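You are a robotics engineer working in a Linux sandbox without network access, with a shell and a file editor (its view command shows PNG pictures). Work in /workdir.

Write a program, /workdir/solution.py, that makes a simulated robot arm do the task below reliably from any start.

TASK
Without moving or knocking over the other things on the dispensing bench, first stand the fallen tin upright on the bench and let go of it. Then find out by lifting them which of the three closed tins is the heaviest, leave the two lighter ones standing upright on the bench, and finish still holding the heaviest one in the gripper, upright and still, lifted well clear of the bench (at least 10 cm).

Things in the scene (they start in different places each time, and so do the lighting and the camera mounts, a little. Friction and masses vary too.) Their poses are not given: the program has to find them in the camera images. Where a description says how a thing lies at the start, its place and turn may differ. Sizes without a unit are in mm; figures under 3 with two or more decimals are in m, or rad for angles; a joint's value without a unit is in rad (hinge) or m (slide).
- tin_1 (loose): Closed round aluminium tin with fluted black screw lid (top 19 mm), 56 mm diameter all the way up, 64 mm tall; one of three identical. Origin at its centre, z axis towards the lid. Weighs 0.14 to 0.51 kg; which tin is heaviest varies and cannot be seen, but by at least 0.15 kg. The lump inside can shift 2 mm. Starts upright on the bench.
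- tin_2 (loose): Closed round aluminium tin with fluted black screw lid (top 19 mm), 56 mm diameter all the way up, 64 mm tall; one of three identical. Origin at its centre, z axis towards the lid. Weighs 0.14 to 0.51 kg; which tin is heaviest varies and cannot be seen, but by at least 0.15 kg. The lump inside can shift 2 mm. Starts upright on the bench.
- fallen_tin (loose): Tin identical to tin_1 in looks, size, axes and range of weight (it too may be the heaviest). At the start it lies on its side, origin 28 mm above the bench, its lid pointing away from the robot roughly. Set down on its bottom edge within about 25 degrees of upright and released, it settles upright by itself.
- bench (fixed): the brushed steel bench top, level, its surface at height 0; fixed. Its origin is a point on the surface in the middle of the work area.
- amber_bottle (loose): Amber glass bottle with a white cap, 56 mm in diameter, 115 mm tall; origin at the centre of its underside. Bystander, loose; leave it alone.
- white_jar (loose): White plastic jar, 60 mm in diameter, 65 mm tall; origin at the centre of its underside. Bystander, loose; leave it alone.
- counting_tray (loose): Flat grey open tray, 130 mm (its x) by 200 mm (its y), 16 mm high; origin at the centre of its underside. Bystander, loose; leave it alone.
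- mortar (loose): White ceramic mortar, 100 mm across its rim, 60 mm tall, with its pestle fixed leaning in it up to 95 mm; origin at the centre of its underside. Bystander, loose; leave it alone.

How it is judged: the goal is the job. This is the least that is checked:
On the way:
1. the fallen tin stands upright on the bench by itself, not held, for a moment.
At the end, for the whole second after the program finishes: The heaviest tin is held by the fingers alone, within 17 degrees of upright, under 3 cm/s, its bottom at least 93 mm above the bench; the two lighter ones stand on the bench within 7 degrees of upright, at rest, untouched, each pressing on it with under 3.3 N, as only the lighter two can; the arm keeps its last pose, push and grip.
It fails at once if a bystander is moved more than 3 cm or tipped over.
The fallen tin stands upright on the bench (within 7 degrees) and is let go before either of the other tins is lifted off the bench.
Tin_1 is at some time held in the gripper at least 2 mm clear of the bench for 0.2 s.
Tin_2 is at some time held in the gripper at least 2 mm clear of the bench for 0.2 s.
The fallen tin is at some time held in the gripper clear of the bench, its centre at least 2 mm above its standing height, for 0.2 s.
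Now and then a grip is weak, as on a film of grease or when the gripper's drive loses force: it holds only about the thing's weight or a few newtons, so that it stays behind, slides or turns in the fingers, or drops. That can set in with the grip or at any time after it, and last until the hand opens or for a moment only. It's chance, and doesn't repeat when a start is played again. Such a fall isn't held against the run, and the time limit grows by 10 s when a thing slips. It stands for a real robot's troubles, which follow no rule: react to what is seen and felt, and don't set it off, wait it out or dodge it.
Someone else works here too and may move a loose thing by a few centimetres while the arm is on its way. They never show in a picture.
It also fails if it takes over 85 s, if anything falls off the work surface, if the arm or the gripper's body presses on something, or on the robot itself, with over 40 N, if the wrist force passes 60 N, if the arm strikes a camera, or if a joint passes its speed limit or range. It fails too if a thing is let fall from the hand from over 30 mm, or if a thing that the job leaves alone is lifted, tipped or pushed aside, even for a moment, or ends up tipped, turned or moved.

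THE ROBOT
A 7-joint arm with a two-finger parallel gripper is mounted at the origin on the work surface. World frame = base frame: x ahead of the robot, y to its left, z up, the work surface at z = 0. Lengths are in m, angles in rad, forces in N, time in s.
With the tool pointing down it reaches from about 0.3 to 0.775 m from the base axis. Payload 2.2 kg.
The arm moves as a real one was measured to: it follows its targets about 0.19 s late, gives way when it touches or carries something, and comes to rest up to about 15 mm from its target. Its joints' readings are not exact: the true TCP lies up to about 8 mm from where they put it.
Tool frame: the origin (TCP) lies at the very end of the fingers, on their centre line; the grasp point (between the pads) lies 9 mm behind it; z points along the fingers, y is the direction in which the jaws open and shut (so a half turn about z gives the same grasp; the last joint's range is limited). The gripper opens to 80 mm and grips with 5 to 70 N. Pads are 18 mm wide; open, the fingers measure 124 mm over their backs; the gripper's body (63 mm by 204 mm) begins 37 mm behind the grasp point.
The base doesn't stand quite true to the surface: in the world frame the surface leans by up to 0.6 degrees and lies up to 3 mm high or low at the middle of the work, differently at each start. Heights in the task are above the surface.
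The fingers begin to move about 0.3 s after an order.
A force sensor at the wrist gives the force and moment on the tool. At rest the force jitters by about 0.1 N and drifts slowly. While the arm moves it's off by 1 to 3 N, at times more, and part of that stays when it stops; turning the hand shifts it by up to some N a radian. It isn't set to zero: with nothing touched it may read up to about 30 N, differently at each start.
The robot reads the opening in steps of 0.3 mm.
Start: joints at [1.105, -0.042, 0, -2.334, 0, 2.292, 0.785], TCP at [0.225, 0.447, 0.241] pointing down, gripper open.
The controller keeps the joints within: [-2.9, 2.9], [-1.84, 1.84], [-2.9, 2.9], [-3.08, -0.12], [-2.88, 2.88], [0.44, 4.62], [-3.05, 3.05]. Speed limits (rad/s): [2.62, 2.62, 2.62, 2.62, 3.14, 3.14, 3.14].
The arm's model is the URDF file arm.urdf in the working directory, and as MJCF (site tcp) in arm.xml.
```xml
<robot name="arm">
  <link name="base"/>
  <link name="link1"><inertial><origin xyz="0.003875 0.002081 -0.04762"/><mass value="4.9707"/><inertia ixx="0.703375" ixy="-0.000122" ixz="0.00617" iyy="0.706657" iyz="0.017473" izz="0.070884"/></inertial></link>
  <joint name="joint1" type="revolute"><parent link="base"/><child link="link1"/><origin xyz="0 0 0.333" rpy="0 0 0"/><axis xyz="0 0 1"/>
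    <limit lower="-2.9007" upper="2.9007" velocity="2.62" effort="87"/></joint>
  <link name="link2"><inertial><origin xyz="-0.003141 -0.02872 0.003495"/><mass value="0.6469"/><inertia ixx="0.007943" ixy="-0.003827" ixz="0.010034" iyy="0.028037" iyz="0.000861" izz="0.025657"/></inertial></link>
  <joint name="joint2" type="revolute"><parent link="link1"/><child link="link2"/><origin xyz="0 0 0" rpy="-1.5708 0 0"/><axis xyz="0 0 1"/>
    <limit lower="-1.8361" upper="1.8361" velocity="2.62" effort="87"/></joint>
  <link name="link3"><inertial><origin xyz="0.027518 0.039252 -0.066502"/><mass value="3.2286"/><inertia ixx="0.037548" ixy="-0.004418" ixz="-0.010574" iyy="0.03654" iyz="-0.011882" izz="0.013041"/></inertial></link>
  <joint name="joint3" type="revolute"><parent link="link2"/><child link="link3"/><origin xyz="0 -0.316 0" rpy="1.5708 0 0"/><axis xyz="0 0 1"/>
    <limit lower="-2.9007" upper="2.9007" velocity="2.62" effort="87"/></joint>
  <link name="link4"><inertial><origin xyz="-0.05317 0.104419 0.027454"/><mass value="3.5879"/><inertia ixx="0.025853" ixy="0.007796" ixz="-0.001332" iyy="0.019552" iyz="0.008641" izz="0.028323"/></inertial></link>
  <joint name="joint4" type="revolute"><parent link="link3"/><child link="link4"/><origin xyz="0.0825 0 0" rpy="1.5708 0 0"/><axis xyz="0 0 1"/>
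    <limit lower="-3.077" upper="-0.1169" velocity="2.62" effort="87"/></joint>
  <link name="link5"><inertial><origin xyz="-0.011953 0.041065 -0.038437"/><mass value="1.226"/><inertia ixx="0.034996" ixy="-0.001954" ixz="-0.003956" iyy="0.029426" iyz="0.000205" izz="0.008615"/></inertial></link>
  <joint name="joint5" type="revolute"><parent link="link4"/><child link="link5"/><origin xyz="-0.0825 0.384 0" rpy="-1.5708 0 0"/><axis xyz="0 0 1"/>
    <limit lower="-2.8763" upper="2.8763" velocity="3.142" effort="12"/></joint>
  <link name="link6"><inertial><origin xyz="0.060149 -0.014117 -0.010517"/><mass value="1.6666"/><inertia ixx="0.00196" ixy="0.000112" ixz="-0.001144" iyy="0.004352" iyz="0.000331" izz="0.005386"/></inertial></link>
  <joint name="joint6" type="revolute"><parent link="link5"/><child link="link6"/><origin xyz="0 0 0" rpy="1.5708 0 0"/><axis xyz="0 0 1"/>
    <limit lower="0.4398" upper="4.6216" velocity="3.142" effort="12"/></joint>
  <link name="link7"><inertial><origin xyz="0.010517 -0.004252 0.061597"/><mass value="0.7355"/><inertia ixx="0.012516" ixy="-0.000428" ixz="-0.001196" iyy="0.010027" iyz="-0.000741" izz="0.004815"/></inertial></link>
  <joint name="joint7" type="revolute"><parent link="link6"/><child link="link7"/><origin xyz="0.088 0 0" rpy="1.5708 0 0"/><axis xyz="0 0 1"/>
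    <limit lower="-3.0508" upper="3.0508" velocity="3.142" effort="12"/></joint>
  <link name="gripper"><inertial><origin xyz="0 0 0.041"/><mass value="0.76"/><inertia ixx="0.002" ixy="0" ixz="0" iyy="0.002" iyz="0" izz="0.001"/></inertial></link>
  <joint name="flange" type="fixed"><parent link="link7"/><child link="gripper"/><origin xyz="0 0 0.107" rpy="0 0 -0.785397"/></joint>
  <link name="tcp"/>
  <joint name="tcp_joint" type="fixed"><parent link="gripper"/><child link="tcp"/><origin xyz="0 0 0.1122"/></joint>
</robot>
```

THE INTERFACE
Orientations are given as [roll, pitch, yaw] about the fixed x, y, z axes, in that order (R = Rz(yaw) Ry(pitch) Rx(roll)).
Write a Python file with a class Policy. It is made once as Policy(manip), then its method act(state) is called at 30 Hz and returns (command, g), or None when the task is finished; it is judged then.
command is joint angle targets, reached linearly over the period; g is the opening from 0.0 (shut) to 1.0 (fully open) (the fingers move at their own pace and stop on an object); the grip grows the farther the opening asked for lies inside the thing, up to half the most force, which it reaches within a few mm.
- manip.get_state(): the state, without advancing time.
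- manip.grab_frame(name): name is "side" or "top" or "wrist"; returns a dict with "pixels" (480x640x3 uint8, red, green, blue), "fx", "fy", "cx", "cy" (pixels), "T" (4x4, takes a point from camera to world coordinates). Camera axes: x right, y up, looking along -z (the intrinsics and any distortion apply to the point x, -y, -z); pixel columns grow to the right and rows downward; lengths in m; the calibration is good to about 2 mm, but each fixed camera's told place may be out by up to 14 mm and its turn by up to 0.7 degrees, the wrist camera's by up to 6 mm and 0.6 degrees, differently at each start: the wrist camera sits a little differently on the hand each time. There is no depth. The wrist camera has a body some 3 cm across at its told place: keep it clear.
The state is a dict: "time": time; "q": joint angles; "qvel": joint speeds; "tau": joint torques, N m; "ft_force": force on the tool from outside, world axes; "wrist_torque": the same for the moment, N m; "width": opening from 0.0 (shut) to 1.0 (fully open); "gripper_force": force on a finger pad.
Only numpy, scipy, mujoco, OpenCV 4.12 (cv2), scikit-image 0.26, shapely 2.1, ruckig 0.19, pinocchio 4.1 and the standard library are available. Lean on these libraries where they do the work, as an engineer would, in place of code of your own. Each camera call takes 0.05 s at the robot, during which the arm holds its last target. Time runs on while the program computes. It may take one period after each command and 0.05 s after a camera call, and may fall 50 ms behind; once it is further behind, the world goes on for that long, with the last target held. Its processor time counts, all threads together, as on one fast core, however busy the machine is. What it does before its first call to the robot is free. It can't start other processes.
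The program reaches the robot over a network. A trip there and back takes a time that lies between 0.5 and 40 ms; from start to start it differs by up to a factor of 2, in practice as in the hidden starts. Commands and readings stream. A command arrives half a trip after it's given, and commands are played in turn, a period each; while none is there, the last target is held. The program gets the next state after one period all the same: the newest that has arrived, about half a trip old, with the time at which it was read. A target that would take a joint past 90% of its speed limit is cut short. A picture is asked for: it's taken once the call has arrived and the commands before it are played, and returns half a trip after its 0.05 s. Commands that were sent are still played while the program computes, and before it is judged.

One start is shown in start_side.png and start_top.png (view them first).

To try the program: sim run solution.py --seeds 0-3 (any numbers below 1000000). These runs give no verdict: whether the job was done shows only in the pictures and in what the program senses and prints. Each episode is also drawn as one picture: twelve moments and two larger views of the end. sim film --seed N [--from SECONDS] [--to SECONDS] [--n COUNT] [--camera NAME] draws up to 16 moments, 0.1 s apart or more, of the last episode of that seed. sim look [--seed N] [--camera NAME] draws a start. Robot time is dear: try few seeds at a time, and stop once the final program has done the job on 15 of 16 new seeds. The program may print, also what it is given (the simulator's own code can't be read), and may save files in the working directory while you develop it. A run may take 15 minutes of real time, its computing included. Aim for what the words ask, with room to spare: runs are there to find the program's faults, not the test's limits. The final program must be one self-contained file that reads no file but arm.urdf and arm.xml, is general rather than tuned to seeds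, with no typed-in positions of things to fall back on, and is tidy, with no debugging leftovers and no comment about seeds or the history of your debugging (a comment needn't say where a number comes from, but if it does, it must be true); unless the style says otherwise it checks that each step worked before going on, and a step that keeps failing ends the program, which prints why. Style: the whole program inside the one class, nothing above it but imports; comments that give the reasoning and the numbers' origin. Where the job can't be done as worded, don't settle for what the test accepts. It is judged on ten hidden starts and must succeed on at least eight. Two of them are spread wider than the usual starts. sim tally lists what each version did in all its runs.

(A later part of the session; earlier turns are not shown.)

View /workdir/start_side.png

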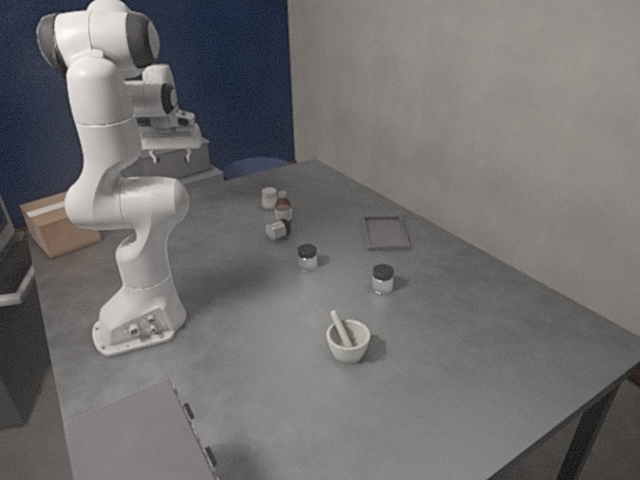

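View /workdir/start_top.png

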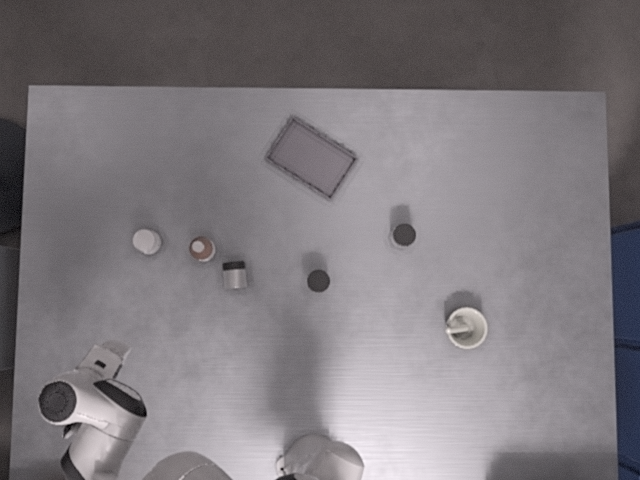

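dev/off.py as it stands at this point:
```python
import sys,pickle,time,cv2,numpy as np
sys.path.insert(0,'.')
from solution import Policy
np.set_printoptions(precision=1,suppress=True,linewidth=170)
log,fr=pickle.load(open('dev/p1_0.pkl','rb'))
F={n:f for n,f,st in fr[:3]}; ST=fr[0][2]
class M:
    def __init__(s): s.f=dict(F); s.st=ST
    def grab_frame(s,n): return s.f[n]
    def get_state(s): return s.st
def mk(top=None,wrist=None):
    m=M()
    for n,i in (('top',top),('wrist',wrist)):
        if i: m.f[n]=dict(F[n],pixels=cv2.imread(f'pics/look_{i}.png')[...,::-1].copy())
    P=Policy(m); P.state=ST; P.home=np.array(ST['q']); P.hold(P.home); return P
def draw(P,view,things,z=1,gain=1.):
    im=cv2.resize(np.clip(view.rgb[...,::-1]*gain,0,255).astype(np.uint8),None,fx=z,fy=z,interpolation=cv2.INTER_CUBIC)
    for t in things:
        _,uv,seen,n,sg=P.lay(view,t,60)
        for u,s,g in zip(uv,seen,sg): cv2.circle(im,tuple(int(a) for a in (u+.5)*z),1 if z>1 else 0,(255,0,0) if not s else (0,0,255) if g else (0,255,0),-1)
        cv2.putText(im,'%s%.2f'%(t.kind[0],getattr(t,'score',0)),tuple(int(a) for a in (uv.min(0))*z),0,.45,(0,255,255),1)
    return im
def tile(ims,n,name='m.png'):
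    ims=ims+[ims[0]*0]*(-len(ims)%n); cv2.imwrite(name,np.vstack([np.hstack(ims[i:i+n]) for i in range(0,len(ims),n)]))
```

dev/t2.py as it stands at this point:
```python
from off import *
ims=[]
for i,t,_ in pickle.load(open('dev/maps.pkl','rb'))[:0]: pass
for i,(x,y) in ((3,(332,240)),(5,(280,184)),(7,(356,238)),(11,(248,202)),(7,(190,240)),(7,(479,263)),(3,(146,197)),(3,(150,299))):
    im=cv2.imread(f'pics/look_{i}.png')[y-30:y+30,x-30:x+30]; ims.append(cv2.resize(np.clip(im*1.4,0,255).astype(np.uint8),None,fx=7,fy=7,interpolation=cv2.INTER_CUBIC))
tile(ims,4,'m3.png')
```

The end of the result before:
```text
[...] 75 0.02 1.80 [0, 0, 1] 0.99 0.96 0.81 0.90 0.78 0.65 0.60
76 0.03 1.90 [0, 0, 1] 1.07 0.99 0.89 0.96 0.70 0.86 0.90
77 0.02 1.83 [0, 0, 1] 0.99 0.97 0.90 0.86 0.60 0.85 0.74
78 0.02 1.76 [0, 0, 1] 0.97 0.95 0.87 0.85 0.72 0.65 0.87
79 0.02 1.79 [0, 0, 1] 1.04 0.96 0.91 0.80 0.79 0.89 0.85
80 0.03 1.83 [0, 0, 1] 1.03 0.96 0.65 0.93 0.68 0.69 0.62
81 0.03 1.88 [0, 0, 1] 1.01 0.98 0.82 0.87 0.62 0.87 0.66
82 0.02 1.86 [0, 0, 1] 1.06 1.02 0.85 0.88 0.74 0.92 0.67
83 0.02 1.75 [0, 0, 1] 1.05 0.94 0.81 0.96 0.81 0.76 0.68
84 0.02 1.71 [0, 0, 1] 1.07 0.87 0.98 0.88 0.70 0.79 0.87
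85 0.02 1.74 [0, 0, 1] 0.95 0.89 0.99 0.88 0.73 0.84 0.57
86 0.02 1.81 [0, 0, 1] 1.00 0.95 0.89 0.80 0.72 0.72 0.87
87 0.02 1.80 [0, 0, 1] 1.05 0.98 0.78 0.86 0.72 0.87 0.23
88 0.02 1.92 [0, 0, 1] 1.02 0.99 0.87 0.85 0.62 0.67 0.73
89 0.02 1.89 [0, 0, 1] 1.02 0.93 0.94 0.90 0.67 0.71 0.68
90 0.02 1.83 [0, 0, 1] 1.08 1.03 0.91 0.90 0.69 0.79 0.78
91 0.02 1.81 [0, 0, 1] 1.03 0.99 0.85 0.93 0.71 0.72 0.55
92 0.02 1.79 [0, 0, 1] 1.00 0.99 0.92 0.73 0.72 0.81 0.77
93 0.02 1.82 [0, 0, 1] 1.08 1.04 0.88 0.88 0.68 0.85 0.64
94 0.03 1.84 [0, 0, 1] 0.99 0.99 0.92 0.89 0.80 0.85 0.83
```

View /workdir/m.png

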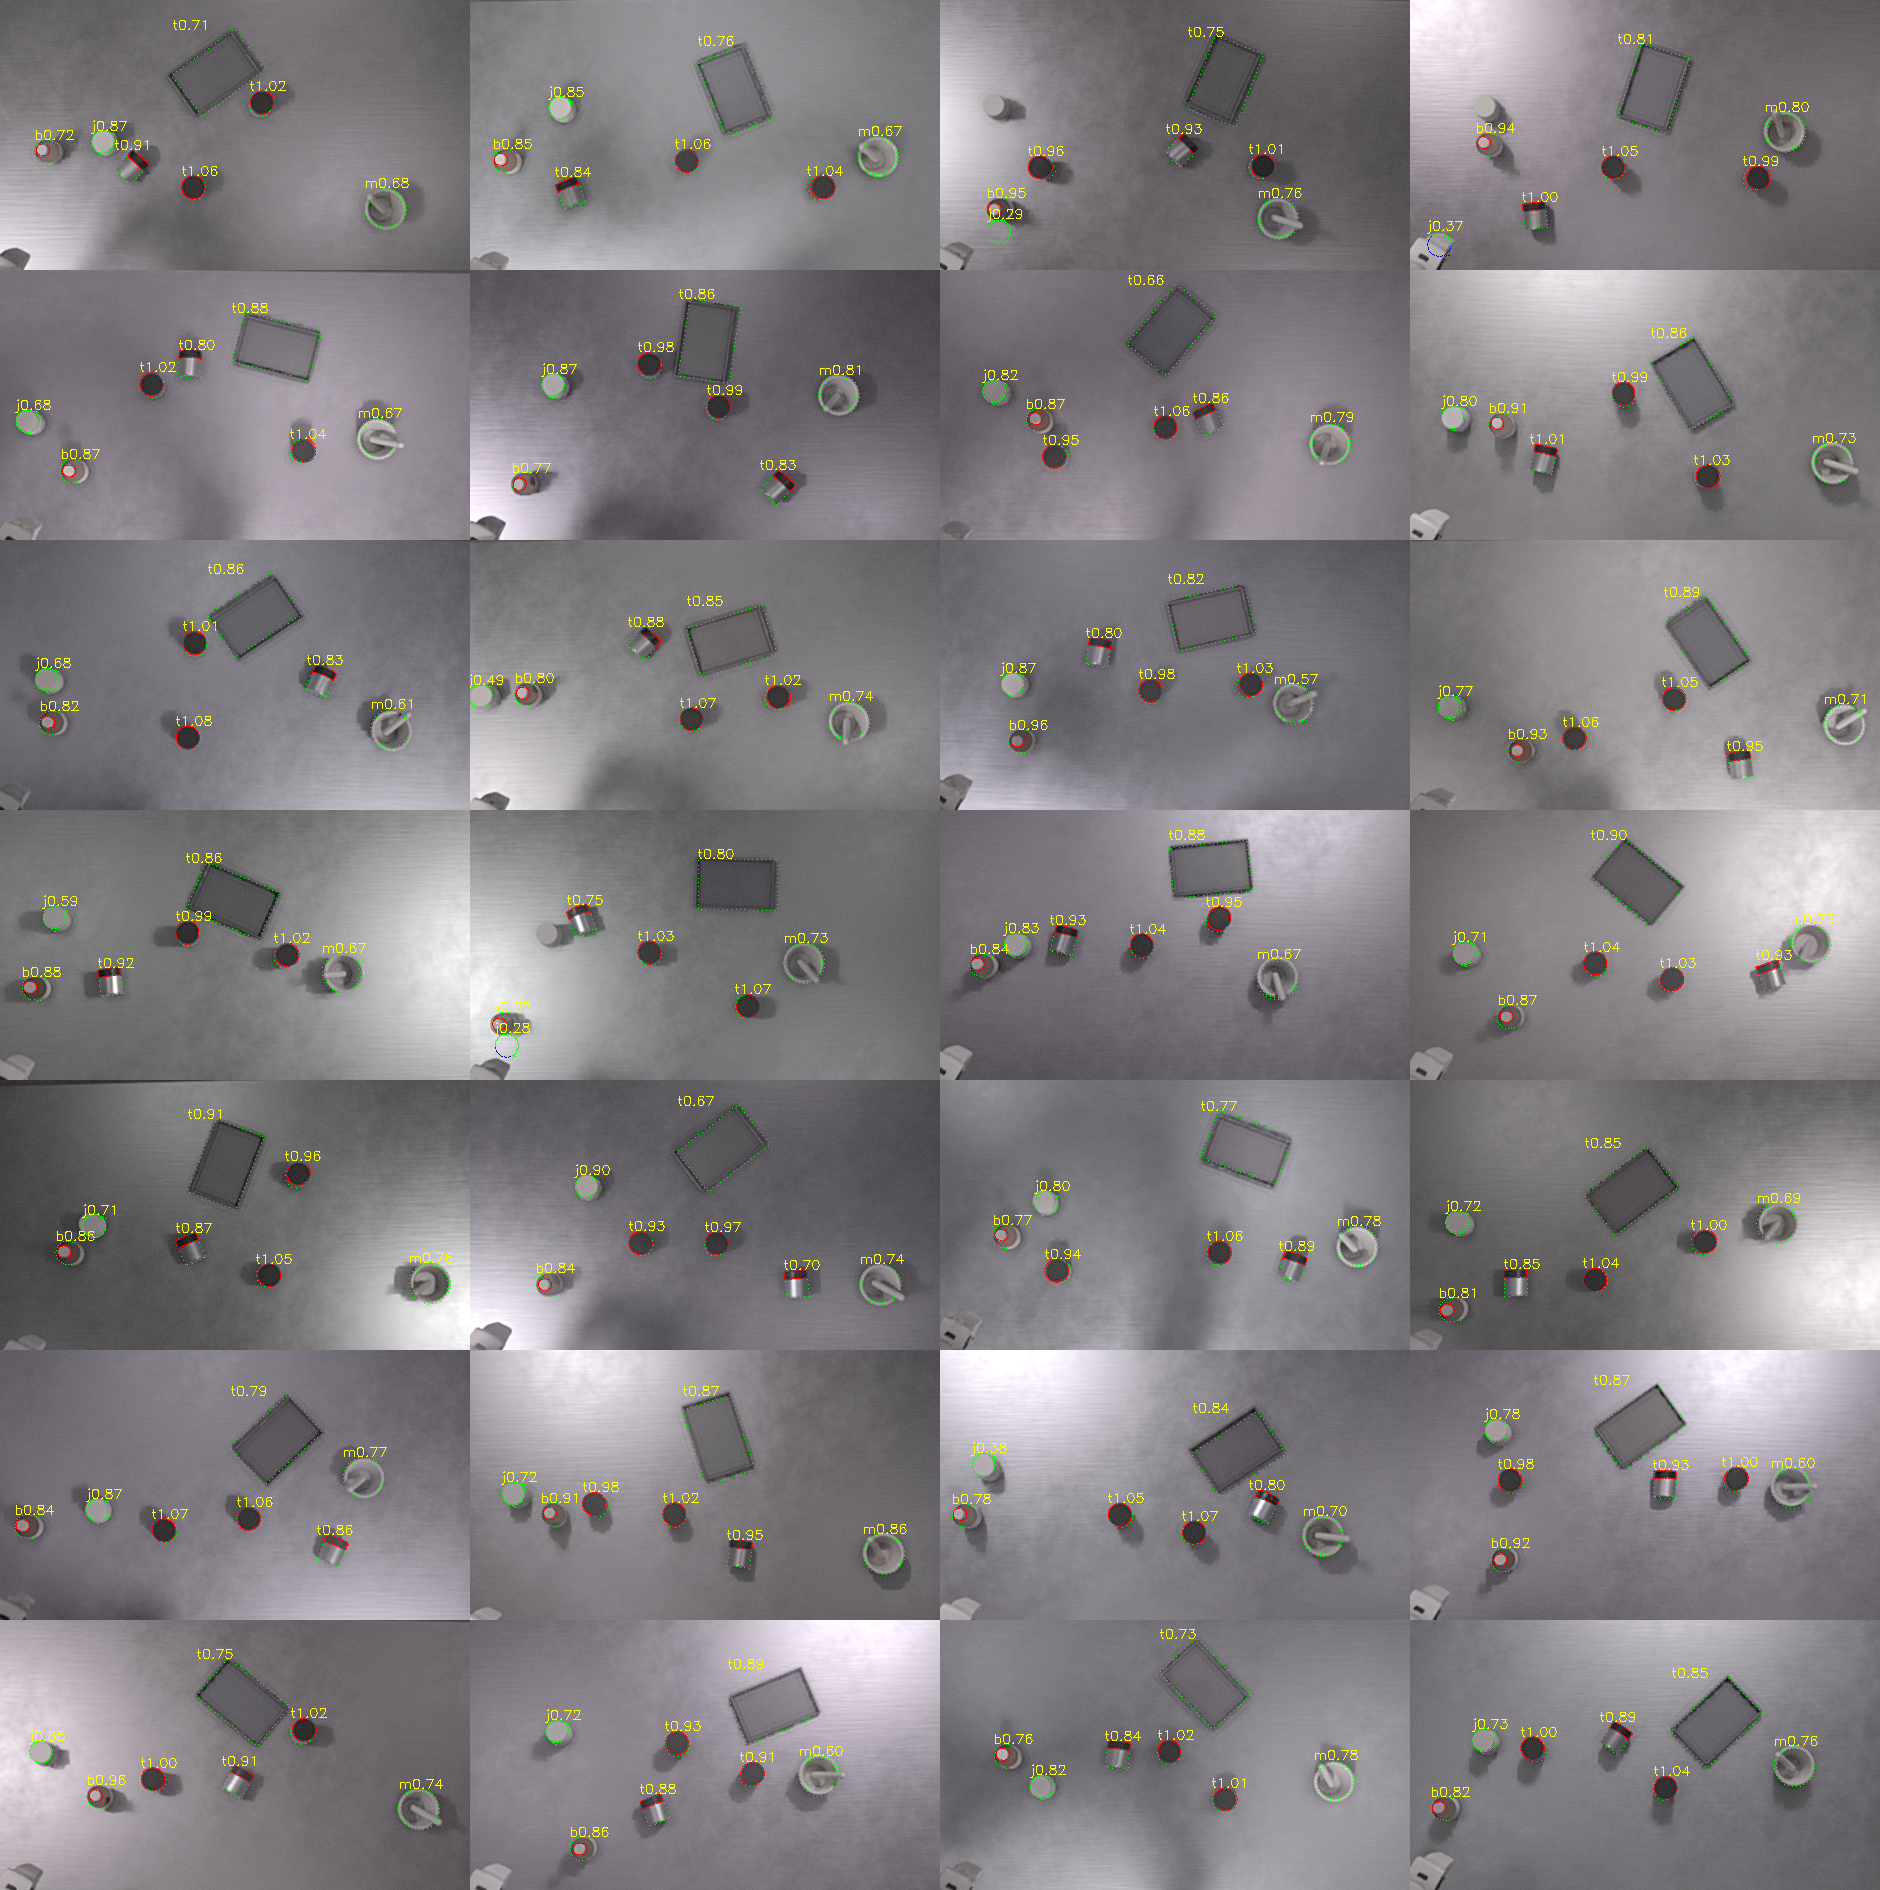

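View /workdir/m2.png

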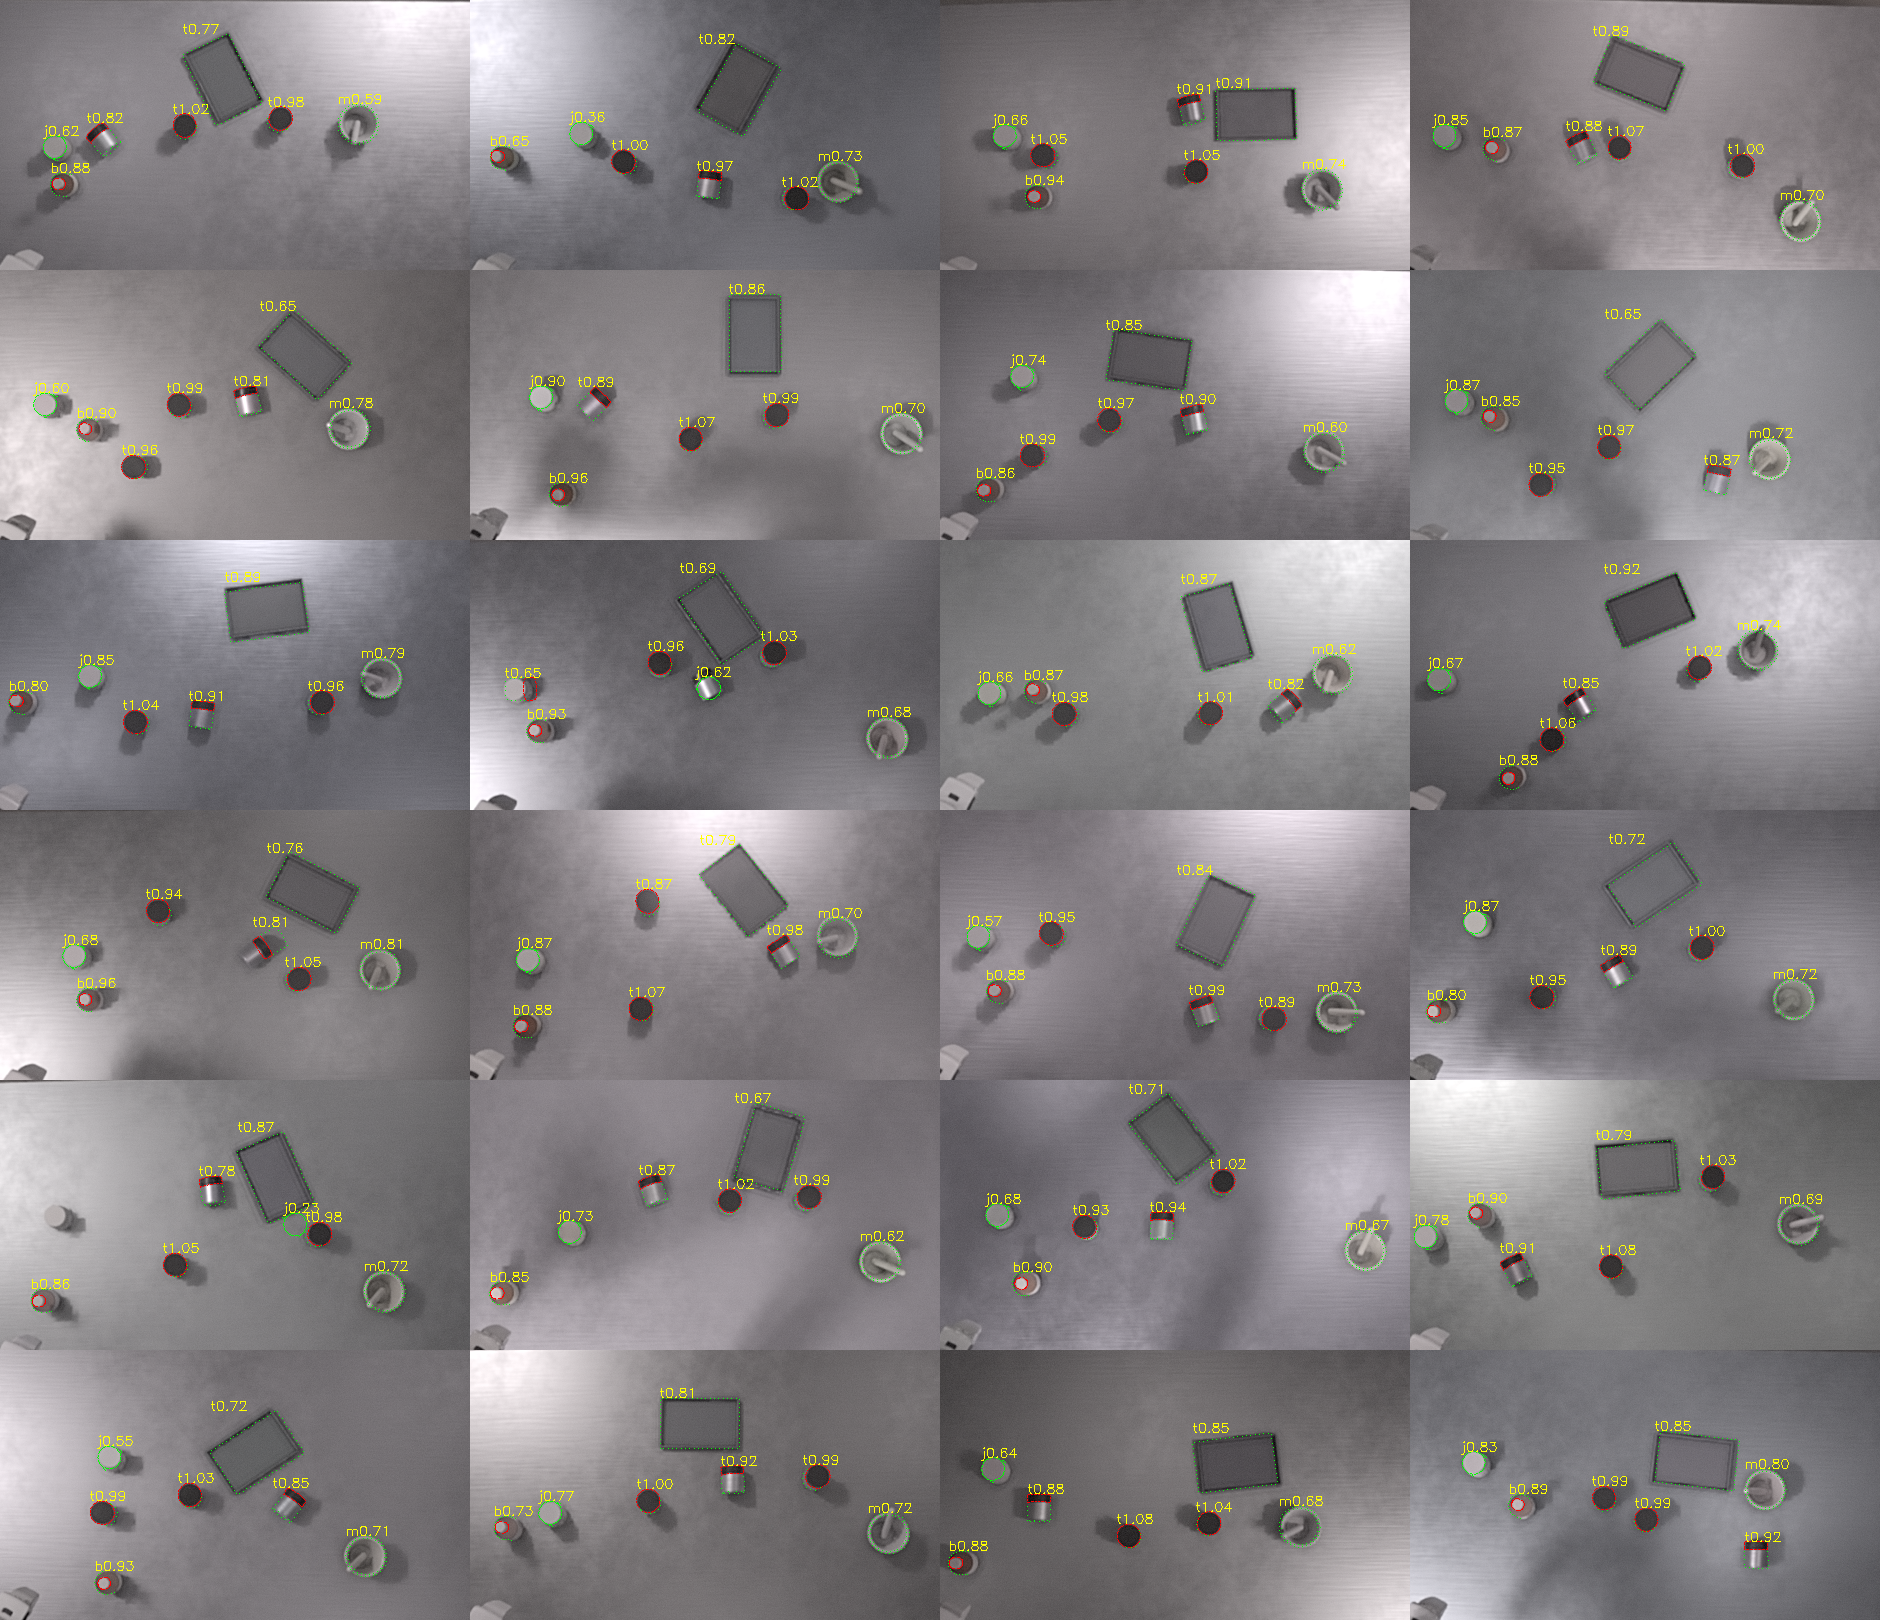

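```bash
cd /workdir; for s in 2 3 13 44; do sim look --seed $s --camera side; done; cat > dev/t2.py <<'E'
from off import *
ims=[]
for i,(x,y) in ((3,(146,197)),(4,(166,197)),(56,(168,213)),(87,(146,226)),(65,(135,204)),(72,(202,224)),(80,(135,239)),(80,(328,235))):
    im=cv2.imread(f'pics/look_{i}.png')[y-30:y+30,x-30:x+30]; ims.append(cv2.resize(im,None,fx=7,fy=7,interpolation=cv2.INTER_CUBIC))
for i in range(95,99): ims.append(cv2.resize(cv2.imread(f'pics/look_{i}.png')[140:280,210:350],None,fx=3,fy=3,interpolation=cv2.INTER_CUBIC))
tile(ims,4,'m3.png')
E
python dev/t2.py
```

View /workdir/m3.png

```text
picture: /workdir/pics/look_95.png
picture: /workdir/pics/look_96.png
picture: /workdir/pics/look_97.png
picture: /workdir/pics/look_98.png
```

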